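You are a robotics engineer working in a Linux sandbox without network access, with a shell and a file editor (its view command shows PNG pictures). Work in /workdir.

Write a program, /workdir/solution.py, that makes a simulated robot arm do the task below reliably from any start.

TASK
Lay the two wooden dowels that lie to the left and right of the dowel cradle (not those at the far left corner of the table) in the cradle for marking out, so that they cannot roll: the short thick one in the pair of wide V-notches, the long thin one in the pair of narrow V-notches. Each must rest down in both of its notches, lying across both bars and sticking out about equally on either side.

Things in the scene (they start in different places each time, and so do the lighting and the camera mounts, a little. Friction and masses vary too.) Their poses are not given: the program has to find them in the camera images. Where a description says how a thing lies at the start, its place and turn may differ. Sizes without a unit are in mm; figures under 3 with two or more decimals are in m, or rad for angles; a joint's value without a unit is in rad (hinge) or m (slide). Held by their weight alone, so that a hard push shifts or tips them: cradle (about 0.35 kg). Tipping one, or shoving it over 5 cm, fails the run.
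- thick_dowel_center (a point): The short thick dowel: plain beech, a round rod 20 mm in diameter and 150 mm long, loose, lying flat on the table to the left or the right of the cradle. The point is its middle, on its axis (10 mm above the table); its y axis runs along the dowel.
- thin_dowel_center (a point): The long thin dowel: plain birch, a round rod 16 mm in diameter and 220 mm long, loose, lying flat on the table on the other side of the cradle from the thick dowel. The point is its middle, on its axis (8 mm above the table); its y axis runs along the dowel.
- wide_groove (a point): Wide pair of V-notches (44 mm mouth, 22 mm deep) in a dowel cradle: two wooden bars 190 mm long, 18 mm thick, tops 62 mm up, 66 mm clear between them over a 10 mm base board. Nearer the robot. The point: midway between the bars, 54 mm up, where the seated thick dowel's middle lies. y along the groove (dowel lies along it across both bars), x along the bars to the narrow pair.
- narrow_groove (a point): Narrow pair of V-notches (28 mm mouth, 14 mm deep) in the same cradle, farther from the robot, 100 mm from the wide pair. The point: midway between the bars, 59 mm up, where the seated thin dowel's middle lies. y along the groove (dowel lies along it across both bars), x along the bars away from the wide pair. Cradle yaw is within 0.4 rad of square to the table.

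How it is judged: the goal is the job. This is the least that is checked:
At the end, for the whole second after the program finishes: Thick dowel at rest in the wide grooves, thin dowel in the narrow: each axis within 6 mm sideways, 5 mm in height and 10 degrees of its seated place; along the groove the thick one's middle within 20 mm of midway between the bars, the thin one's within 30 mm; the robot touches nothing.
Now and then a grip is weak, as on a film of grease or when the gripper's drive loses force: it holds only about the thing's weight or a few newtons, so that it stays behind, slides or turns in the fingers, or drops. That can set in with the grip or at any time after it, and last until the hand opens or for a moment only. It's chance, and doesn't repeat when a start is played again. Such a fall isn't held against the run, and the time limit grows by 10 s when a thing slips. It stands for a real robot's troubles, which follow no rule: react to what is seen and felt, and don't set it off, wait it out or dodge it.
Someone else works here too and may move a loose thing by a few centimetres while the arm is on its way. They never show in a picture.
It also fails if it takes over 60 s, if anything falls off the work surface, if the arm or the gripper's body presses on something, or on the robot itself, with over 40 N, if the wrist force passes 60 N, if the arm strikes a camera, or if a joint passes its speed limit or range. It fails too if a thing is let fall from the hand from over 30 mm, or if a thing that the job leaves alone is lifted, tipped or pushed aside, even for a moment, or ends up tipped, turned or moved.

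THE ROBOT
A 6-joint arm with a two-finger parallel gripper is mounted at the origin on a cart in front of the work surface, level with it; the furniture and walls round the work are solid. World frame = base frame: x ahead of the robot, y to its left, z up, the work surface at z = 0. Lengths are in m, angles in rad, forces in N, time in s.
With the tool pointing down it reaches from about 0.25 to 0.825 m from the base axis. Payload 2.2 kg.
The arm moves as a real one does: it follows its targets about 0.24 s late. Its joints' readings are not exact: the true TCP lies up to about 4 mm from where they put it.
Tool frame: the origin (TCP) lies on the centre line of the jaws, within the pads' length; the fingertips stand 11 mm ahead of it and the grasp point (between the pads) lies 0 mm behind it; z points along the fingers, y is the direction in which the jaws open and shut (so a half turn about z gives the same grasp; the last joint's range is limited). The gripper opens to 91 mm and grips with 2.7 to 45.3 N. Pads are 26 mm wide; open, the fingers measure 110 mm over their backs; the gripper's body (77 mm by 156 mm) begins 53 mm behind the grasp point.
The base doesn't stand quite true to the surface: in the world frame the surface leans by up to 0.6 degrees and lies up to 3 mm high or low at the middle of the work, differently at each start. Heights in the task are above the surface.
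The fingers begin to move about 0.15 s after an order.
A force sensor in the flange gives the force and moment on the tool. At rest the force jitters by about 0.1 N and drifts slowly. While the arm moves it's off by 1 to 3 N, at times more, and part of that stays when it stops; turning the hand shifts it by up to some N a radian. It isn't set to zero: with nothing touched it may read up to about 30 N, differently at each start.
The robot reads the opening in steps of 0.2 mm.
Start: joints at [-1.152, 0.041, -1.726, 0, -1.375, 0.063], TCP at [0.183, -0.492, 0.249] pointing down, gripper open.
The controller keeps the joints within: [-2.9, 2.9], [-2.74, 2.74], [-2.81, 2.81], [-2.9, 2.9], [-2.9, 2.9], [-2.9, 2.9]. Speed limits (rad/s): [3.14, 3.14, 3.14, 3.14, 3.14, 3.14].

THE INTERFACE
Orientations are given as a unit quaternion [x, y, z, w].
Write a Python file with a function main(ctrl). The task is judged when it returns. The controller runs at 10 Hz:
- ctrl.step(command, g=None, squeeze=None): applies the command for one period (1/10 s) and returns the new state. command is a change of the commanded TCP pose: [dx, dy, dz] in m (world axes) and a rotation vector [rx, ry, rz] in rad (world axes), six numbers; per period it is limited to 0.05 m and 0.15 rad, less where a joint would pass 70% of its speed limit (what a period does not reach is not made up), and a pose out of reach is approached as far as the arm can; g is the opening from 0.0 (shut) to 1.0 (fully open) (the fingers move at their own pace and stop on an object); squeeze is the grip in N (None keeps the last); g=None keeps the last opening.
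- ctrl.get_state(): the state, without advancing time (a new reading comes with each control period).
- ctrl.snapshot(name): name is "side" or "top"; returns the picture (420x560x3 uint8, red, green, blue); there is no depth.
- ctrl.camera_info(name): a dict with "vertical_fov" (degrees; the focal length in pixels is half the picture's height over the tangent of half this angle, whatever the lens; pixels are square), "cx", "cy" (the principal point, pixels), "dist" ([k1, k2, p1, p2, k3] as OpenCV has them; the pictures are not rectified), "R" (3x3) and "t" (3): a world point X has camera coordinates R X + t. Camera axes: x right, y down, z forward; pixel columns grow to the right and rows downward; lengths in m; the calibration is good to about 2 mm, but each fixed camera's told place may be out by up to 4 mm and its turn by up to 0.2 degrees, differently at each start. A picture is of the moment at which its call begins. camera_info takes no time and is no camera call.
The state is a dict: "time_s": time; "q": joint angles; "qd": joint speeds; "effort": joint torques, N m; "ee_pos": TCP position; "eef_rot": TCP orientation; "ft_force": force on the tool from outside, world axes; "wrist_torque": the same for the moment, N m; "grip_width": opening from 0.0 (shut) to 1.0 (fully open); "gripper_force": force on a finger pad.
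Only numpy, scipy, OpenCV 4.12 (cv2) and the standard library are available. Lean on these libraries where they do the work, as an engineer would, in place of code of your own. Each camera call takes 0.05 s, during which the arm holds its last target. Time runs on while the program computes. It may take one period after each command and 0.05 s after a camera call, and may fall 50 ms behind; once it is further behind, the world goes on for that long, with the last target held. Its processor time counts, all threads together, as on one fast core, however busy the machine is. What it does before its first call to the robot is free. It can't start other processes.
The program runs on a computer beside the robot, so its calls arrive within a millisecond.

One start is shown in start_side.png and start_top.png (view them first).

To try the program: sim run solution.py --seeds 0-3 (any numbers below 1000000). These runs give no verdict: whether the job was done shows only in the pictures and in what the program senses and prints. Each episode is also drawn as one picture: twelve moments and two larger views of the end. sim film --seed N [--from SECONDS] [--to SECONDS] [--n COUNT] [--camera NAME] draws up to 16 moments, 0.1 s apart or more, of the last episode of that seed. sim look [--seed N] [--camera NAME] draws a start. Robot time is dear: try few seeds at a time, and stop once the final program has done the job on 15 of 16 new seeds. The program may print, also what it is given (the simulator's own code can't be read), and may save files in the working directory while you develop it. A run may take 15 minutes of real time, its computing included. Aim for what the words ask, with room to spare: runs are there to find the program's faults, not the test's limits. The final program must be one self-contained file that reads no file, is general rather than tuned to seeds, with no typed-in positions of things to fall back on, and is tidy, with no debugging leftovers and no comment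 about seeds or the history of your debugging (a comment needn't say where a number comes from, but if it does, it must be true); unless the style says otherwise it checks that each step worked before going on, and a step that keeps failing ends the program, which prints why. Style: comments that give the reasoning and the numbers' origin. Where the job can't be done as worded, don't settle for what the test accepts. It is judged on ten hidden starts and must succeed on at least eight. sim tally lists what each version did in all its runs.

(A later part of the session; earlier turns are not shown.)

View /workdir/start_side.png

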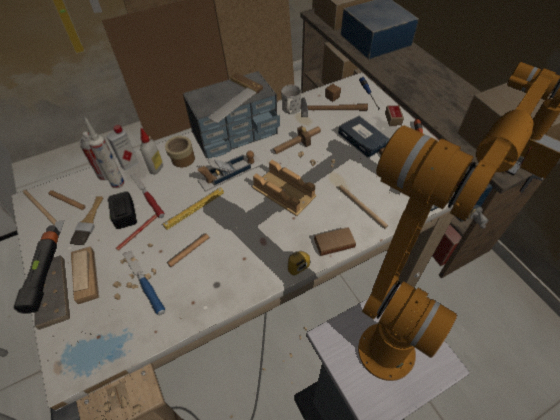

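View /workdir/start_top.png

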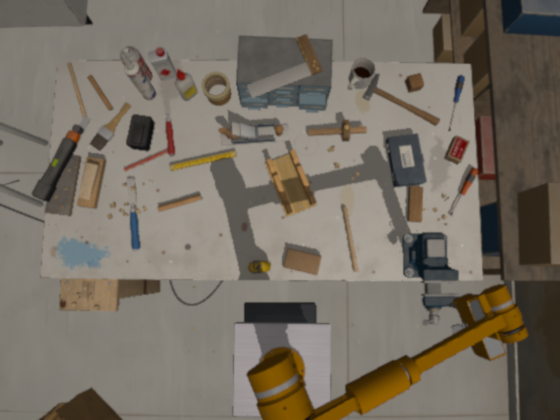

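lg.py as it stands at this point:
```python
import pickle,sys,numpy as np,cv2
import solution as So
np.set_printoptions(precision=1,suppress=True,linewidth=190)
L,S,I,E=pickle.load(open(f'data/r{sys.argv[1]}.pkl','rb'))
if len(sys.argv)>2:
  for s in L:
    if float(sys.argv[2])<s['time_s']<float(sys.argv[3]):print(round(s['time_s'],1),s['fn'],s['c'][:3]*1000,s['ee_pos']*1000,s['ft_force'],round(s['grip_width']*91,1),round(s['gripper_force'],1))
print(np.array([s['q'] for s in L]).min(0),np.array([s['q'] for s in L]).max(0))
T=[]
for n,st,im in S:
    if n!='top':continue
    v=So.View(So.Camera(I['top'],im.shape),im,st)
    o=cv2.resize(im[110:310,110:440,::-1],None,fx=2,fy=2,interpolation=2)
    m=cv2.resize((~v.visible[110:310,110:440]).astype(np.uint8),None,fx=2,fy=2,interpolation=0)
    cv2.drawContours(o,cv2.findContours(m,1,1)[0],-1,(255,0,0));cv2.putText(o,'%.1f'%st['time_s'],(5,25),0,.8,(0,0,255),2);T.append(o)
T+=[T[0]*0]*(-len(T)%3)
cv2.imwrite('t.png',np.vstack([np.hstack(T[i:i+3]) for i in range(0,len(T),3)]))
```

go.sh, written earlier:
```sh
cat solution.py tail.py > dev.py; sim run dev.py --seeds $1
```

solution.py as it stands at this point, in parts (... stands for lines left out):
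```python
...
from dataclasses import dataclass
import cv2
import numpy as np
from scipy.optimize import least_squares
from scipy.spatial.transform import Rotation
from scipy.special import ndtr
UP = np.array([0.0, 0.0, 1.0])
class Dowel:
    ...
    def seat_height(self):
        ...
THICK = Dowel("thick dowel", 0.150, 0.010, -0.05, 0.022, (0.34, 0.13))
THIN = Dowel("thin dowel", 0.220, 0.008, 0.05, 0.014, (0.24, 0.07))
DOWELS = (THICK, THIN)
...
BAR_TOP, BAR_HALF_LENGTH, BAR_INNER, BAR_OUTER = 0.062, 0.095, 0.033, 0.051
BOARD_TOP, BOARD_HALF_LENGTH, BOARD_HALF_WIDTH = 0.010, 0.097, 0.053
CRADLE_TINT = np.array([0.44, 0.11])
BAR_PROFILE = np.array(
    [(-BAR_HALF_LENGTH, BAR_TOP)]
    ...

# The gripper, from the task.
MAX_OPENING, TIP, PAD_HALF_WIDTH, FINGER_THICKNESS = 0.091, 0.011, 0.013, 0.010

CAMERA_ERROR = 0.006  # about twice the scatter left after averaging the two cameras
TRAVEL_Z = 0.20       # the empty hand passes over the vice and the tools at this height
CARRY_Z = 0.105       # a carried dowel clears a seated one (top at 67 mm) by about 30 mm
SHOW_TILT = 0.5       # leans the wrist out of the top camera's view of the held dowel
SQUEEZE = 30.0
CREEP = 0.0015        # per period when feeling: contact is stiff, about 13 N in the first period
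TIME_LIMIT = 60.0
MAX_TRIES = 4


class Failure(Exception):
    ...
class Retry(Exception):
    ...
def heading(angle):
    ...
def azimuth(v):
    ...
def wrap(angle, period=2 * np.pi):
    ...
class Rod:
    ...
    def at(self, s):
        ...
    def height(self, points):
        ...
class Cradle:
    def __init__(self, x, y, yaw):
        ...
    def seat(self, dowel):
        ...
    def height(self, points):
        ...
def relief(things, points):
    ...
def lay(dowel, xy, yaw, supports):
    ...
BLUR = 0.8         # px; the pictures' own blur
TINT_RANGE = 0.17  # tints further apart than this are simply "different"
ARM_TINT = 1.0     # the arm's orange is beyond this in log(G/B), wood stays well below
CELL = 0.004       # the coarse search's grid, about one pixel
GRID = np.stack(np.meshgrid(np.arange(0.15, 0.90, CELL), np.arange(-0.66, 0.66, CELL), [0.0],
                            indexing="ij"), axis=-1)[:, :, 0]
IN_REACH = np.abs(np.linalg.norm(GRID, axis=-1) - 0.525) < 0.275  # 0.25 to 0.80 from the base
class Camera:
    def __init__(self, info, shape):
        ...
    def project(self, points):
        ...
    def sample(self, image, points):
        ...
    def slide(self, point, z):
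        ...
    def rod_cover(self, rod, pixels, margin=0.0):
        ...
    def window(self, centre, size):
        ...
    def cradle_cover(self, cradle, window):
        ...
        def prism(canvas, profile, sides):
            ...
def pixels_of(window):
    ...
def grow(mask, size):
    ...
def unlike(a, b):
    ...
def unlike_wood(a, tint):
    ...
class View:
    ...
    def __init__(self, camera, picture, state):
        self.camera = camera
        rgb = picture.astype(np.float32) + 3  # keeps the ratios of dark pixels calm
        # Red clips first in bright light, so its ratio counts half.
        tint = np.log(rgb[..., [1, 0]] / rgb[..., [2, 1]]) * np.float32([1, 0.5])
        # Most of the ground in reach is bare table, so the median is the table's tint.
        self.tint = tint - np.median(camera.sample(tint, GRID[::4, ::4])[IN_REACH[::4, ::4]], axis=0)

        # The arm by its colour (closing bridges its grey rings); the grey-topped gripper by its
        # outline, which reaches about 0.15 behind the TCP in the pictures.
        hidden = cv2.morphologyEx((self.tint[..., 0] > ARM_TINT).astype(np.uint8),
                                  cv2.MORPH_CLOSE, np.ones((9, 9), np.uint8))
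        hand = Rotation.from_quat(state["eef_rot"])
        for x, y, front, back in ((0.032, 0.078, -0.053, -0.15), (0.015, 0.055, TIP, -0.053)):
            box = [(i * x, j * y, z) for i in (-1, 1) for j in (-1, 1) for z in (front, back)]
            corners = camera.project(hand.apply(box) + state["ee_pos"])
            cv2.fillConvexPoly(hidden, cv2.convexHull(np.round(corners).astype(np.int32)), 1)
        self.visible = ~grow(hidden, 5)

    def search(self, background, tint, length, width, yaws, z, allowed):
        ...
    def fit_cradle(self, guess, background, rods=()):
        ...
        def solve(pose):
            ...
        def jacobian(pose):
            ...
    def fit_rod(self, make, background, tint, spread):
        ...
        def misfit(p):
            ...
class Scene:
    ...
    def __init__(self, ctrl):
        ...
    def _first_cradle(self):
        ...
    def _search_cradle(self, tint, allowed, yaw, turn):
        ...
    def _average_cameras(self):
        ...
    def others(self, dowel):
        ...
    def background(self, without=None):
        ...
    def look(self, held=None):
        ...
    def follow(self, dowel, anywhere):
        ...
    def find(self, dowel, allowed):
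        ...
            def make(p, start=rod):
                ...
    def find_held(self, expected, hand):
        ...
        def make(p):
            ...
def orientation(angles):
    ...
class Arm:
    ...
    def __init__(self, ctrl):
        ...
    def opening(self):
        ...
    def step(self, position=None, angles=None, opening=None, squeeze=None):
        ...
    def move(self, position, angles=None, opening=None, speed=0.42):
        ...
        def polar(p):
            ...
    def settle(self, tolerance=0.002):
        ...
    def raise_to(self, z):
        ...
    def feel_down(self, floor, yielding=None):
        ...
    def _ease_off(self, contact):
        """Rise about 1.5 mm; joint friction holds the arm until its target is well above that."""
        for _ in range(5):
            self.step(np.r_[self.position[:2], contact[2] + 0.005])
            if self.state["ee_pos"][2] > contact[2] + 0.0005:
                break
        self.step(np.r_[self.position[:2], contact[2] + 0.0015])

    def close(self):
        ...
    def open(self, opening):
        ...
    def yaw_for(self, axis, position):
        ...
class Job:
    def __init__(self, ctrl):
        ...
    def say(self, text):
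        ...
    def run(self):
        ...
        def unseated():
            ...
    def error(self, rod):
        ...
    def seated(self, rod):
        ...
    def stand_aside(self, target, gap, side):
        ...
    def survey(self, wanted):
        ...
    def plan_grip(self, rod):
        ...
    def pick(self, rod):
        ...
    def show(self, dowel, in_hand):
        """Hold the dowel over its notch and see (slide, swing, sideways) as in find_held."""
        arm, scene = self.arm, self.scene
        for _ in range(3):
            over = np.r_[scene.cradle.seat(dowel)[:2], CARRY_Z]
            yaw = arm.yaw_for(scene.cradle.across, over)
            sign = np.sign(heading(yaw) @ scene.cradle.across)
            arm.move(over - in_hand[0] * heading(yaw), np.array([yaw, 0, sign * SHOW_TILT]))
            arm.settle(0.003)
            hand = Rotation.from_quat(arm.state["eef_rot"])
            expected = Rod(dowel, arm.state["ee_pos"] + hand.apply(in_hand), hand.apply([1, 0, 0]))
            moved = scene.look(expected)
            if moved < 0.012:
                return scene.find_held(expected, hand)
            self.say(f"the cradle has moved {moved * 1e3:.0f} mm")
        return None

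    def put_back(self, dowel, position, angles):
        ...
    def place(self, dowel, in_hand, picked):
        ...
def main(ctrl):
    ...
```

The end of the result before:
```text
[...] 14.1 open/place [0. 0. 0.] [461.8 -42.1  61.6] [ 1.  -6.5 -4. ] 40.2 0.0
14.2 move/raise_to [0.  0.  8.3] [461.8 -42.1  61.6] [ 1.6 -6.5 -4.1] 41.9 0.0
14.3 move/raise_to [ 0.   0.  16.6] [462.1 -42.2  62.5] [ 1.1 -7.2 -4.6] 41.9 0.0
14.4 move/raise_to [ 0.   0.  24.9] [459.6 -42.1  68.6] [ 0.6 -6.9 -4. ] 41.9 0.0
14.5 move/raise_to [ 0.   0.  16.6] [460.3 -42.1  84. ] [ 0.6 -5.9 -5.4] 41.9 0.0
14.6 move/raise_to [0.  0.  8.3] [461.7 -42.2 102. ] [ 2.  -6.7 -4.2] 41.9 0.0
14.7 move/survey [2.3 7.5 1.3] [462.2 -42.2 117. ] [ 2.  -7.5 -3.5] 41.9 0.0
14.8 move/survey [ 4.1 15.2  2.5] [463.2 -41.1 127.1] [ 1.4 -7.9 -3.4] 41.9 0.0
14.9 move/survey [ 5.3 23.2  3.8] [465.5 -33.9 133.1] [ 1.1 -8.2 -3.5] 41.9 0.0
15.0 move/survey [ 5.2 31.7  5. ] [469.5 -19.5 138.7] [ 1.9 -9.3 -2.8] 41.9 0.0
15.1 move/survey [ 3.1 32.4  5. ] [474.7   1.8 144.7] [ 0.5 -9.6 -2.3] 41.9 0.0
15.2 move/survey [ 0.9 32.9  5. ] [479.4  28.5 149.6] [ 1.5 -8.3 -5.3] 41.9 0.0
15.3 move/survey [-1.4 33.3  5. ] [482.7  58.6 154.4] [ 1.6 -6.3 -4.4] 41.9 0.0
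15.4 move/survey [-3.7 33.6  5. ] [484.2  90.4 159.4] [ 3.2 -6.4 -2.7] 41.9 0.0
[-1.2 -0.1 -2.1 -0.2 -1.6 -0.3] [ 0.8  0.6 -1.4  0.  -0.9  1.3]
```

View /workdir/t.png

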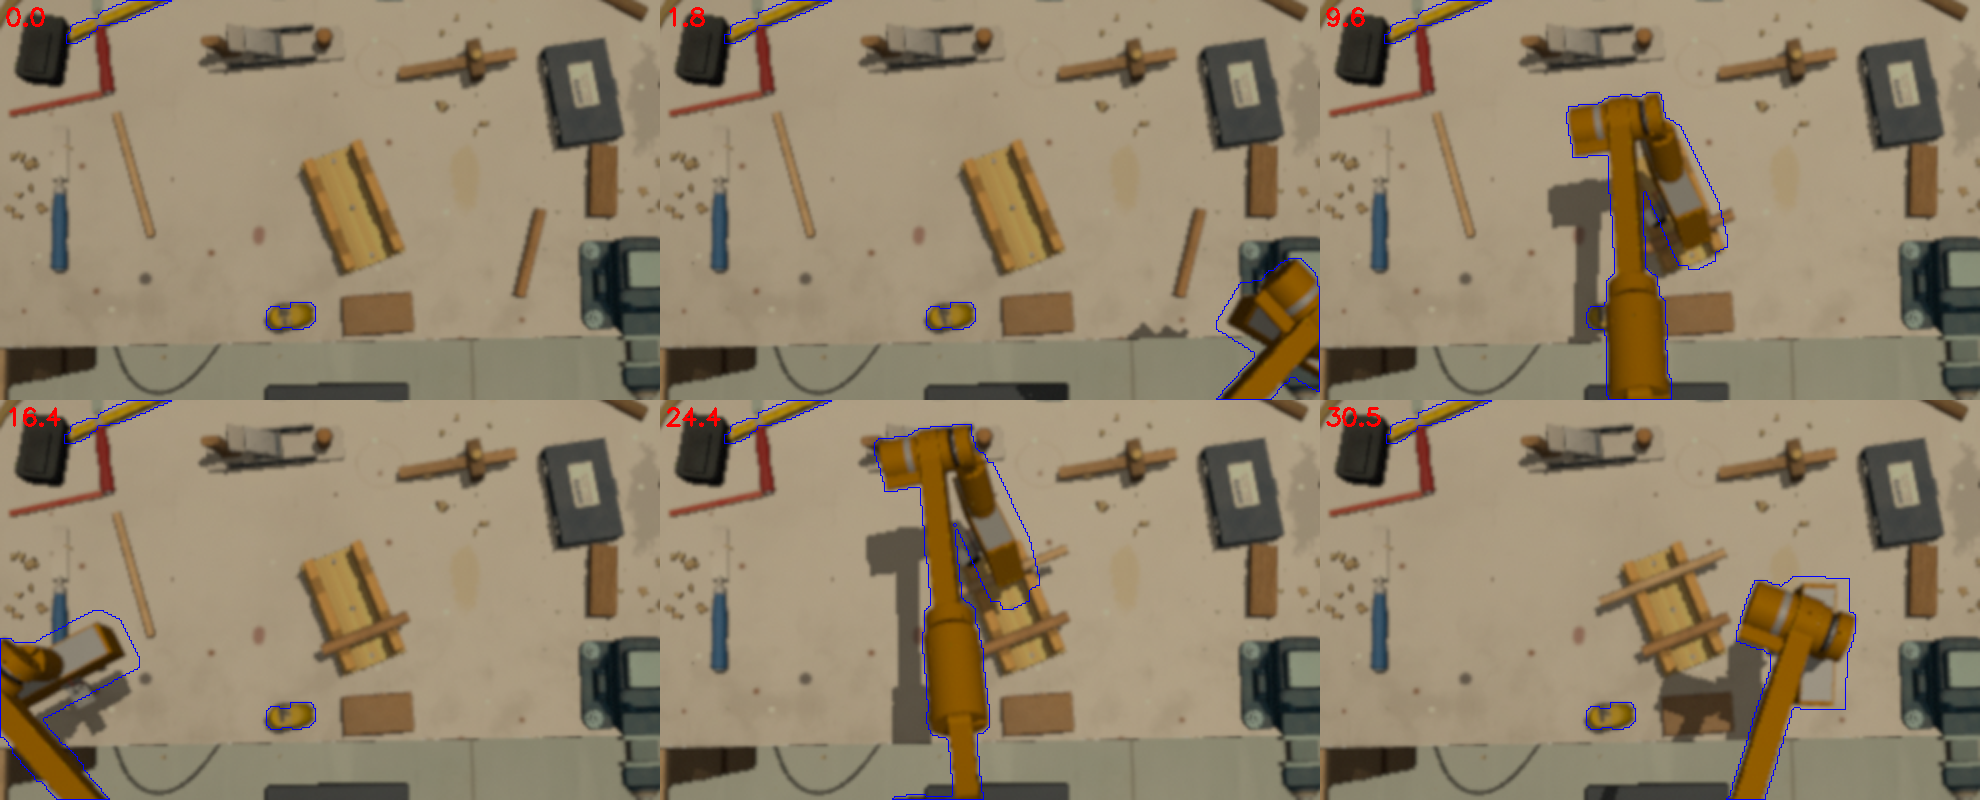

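```bash
cd /workdir; cat > ed.py <<'E'
s=open('solution.py').read()
def R(a,b):
    global s
    assert s.count(a)==1,(a,s.count(a));s=s.replace(a,b)
def between(a,b,new):
    global s
    i=s.index(a);j=s.index(b,i);s=s[:i]+new+s[j:]
def save(): open('solution.py','w').write(s)
E
python3 - <<'E'
from ed import *
R("sign * SHOW_TILT","-sign * SHOW_TILT")
R("# leans the wrist out of the top camera's view of the held dowel","# leans the wrist towards the base, out of the top camera's way")
R("(0.032, 0.078, -0.053, -0.15), (0.015, 0.055, TIP, -0.053)","(0.023, 0.078, -0.053, -0.14), (0.014, 0.040, TIP, -0.053)")
R("outline, which reaches about 0.15 behind the TCP in the pictures.","outline as the pictures show it: a box for the body and one for the fingers.")
R("contact[2] + 0.0005:","contact[2] + 0.0002:")
R("contact[2] + 0.0015])","contact[2] + 0.001])")
save()
E
sh go.sh 100-103
```

```text
seed 100: ran (32.39 s, 1.64 s of it while the program computed)
  peaks (forces smoothed over 0.04 s; joint_speed as a share of its limit): {'wrist_N': 21.21, 'joint_speed': 0.37}
  printed:
      7.0 s  thin dowel gripped
      9.5 s  thin dowel is held -1.5 mm off its middle, swung -1.3 degrees; camera and arm differ by -0.4 mm
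     13.7 s  thin dowel let go
     22.1 s  thick dowel gripped
     24.6 s  thick dowel is held -2.6 mm off its middle, swung -3.3 degrees; camera and arm differ by 0.7 mm
     29.2 s  thick dowel let go
     30.7 s  thick dowel is seen seated: 0.0 mm sideways, -0.2 mm along, 0.2 degrees off
     30.7 s  thin dowel is seen seated: 0.6 mm sideways, -2.3 mm along, 0.2 degrees off
    log 26622_2513 end 31.0
seed 101: ran (34.38 s, 1.62 s of it while the program computed)
  peaks (forces smoothed over 0.04 s; joint_speed as a share of its limit): {'wrist_N': 18.07, 'joint_speed': 0.43}
  printed:
      9.4 s  thin dowel gripped
     12.0 s  thin dowel is held 0.6 mm off its middle, swung 0.6 degrees; camera and arm differ by 2.0 mm
     16.3 s  thin dowel let go
     24.3 s  thick dowel gripped
     26.6 s  thick dowel is held -0.3 mm off its middle, swung 0.7 degrees; camera and arm differ by 2.0 mm
     31.3 s  thick dowel let go
     32.7 s  thick dowel is seen seated: -0.1 mm sideways, -0.3 mm along, 0.1 degrees off
     32.7 s  thin dowel is seen seated: -0.3 mm sideways, -1.5 mm along, 0.2 degrees off
    log 26619_2514 end 33.0
seed 102: ran (33.82 s, 1.57 s of it while the program computed)
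  peaks (forces smoothed over 0.04 s; joint_speed as a share of its limit): {'wrist_N': 28.27, 'joint_speed': 0.52}; upsets: ['thick_dowel was moved 26 mm at 1.8 s']
  printed:
      9.1 s  thin dowel gripped
     11.7 s  thin dowel is held -2.6 mm off its middle, swung 1.0 degrees; camera and arm differ by 4.3 mm
     15.8 s  thin dowel let go
     23.9 s  thick dowel gripped
     26.2 s  thick dowel is held -0.3 mm off its middle, swung 1.1 degrees; camera and arm differ by 3.7 mm
     30.8 s  thick dowel let go
     32.2 s  thick dowel is seen seated: 0.4 mm sideways, -1.3 mm along, 0.0 degrees off
     32.2 s  thin dowel is seen seated: 1.2 mm sideways, -0.7 mm along, 0.4 degrees off
    log 26617_2515 end 32.4
seed 103: ran (32.91 s, 1.71 s of it while the program computed)
  peaks (forces smoothed over 0.04 s; joint_speed as a share of its limit): {'wrist_N': 16.75, 'joint_speed': 0.53}; upsets: ['thick_dowel was moved 18 mm at 15.6 s']
  printed:
      8.0 s  thin dowel gripped
     10.4 s  thin dowel is held 4.2 mm off its middle, swung -2.8 degrees; camera and arm differ by 1.8 mm
     14.6 s  thin dowel let go
     16.8 s  thick dowel is in a new place; looking again
     23.0 s  thick dowel gripped
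     25.1 s  thick dowel is held 0.7 mm off its middle, swung 1.6 degrees; camera and arm differ by 0.3 mm
     29.8 s  thick dowel let go
     31.2 s  thick dowel is seen seated: -0.7 mm sideways, -0.7 mm along, 1.0 degrees off
     31.2 s  thin dowel is seen seated: 0.1 mm sideways, -0.8 mm along, 0.3 degrees off
    log 26618_2516 end 31.5
seed 100 drawn, picture: /workdir/pics/film_15_100.png
seed 101 drawn, picture: /workdir/pics/film_15_101.png
seed 102 drawn, picture: /workdir/pics/film_15_102.png
seed 103 drawn, picture: /workdir/pics/film_15_103.png
4 run
```

```bash
cd /workdir; python3 lg.py 26622_2513; cp t.png a.png; python3 lg.py 26617_2515 7.5 32 | grep -B3 -A5 "_ease_off.*  *1[0-9]*\.[0-9 ]*\] \[" | cut -c1-130 | head -70; python3 -c "
import cv2,numpy as np
cv2.imwrite('t.png',np.vstack([cv2.imread('a.png'),cv2.imread('t.png')]))"
```

View /workdir/t.png

```text
[-1.2 -0.1 -2.2 -0.4 -1.4 -1.8] [ 1.   0.5 -1.5  0.  -0.5  0.1]
7.7 feel_down/pick [ 0.   0.  -1.5] [495.4 296.9  13.7] [ 7.9 -6.8 -1.5] 55.9 0.0
7.8 feel_down/pick [ 0.   0.  -1.5] [495.4 296.9  12.2] [ 8.1 -6.9 -0.6] 55.9 0.0
7.9 feel_down/pick [ 0.   0.  -1.5] [495.4 296.9  11.5] [ 4.4 -8.7 12.6] 55.9 6.3
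8.0 _ease_off/feel_down [ 0.  0. 10.] [495.4 297.   11.5] [ 3.5 -8.9 16. ] 55.9 8.2
8.1 _ease_off/feel_down [0. 0. 0.] [495.4 297.   11.5] [ 3.3 -8.8 16.2] 55.9 8.2
8.2 _ease_off/feel_down [0. 0. 0.] [495.4 296.9  11.6] [ 6.5 -7.1  3.8] 55.9 2.1
8.3 _ease_off/feel_down [0. 0. 0.] [495.1 296.7  11.8] [ 8.2 -6.2 -0.7] 55.9 0.0
8.4 _ease_off/feel_down [ 0.  0. -4.] [494.7 296.4  13.1] [ 8.7 -6.3 -0.5] 55.9 0.0
8.5 close/pick [0. 0. 0.] [494.8 296.5  13.6] [ 8.3 -7.  -1. ] 55.9 0.0
8.6 close/pick [0. 0. 0.] [494.8 296.5  13.6] [ 8.1 -6.8 -0.9] 53.5 0.0
8.7 close/pick [0. 0. 0.] [494.8 296.5  13.6] [ 8.2 -6.5 -1.4] 44.1 0.0
8.8 close/pick [0. 0. 0.] [494.8 296.5  13.6] [ 8.4 -6.5 -1.2] 33.2 0.0
8.9 close/pick [0. 0. 0.] [494.8 296.5  13.6] [ 8.  -6.4 -0.8] 22.0 0.0
--
22.5 feel_down/pick [ 0.   0.  -1.5] [ 389.5 -240.1   10.2] [ 8.9 -5.4 -0.9] 60.1 0.0
22.6 feel_down/pick [ 0.   0.  -1.5] [ 389.5 -240.1    8.7] [ 8.7 -5.  -1.1] 60.1 0.0
22.7 feel_down/pick [ 0.   0.  -1.5] [ 389.5 -240.1    8.3] [ 6.4 -2.8 19.6] 60.1 10.4
22.8 _ease_off/feel_down [ 0.   0.  10.3] [ 389.5 -240.1    8.2] [ 5.5 -2.5 26.8] 60.1 14.1
22.9 _ease_off/feel_down [0. 0. 0.] [ 389.5 -240.1    8.3] [ 6.3 -2.9 20.1] 60.1 10.8
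23.0 _ease_off/feel_down [0. 0. 0.] [ 389.6 -240.1    8.5] [ 8.4 -5.1 -0.9] 60.1 0.1
23.1 _ease_off/feel_down [0. 0. 0.] [ 388.9 -239.8    9.4] [ 8.2 -5.3 -1.7] 60.1 0.0
23.2 _ease_off/feel_down [ 0.  0. -4.] [ 388.7 -239.7   10.8] [ 8.4 -6.  -0.8] 60.1 0.0
23.3 close/pick [0. 0. 0.] [ 388.8 -239.7   11.1] [ 8.5 -6.2 -1.3] 60.1 0.0
23.4 close/pick [0. 0. 0.] [ 388.8 -239.7   11.1] [ 8.6 -6.2 -1.4] 57.6 0.0
23.5 close/pick [0. 0. 0.] [ 388.8 -239.7   11.1] [ 8.5 -6.1 -1.2] 47.9 0.0
23.6 close/pick [0. 0. 0.] [ 388.8 -239.7   11.1] [ 8.4 -6.3 -1.4] 37.0 0.0
23.7 close/pick [0. 0. 0.] [ 389.1 -239.9   11.1] [ 8.8 -6.2 -1.3] 26.2 0.0
```

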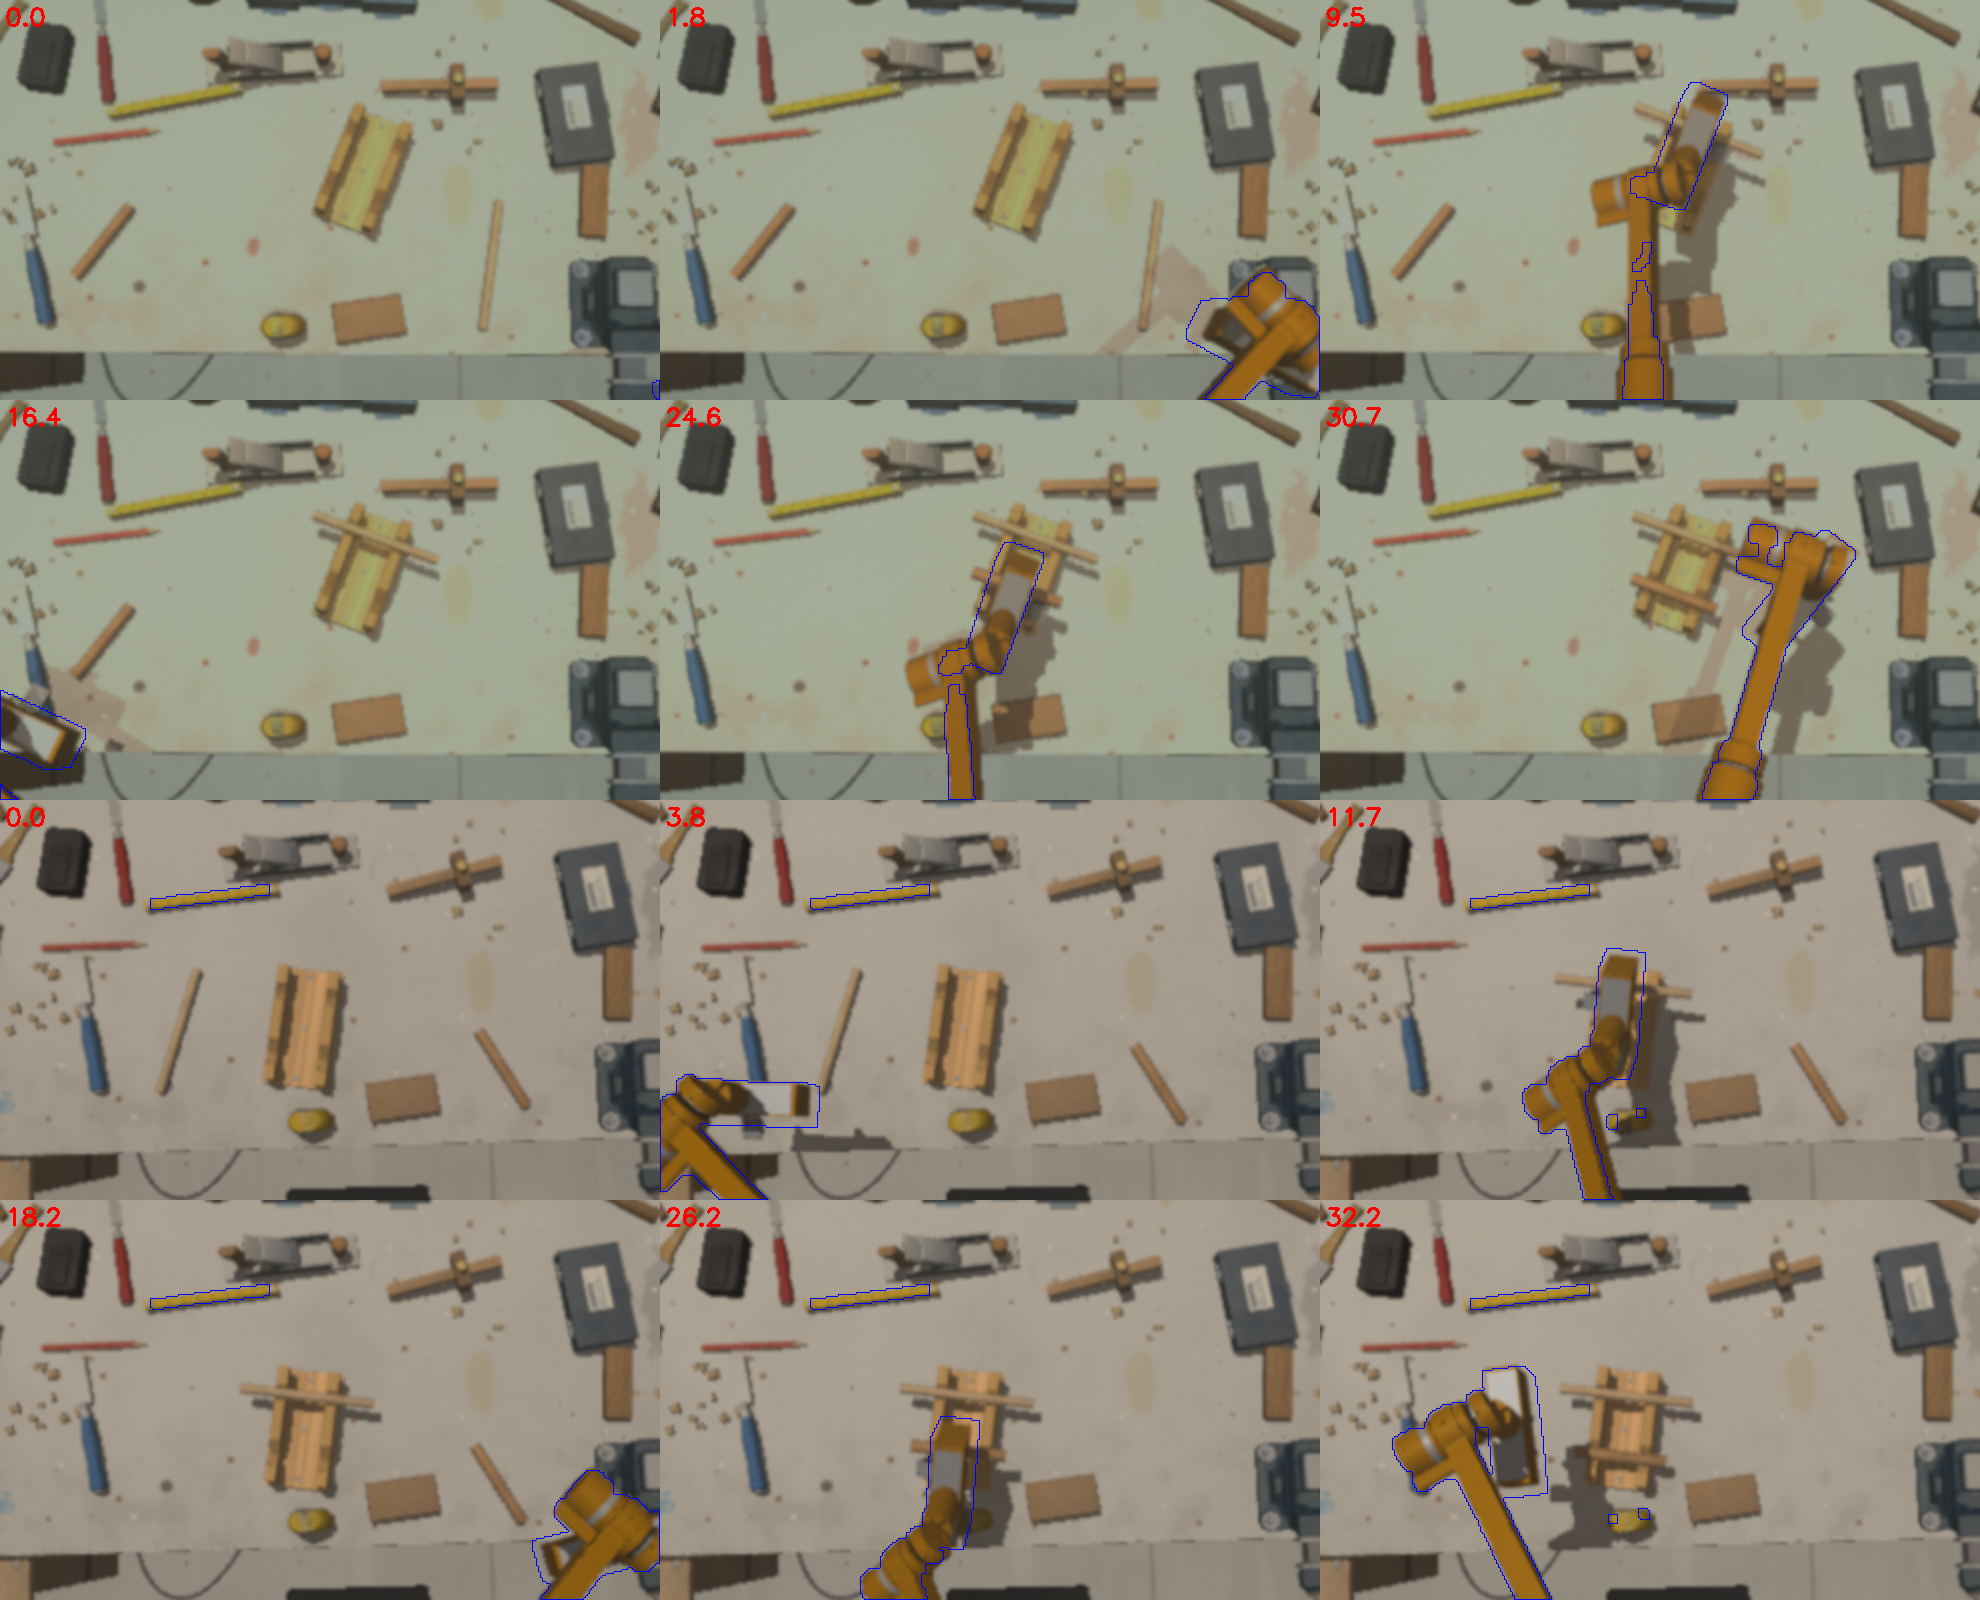

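```bash
cd /workdir; python3 - <<'E'
import pickle,glob,cv2,numpy as np
np.set_printoptions(precision=2,suppress=True,linewidth=190)
A=[]
for s in range(4,100):
    im=cv2.imread(f'looks/top_{s}.png').astype(np.float32)+3
    c=np.log(im[...,2]/im[...,0]);c-=np.median(c[130:270,150:400])
    m=cv2.morphologyEx((c[140:250,210:350]>.3).astype(np.uint8),cv2.MORPH_OPEN,np.ones((17,17)))>0
    w=c[140:250,210:350][m]
    a=c[330:420,330:470];m=cv2.erode((a>.7).astype(np.uint8),np.ones((7,7)))>0
    A.append([np.percentile(w,80),np.percentile(w,99),np.percentile(a[m],5),np.median(a[m])])
A=np.array(A);print(np.percentile(A,[0,5,50,95,100],0));print(np.percentile(A[:,1:]/A[:,:1],[0,5,50,95,100],0))
for f,t,p in(('26617_2515',1.8,22.5),('26618_2516',15.6,22.5)):
    L=pickle.load(open(f'data/r{f}.pkl','rb'))[0];at=lambda t:min(L,key=lambda s:abs(s['time_s']-t))['ee_pos']
    print(at(t),at(p),np.linalg.norm(at(t)-at(p)))
E
```

```text
Traceback (most recent call last):
  File "<stdin>", line 10, in <module>
IndexError: index -1 is out of bounds for axis 0 with size 0
```

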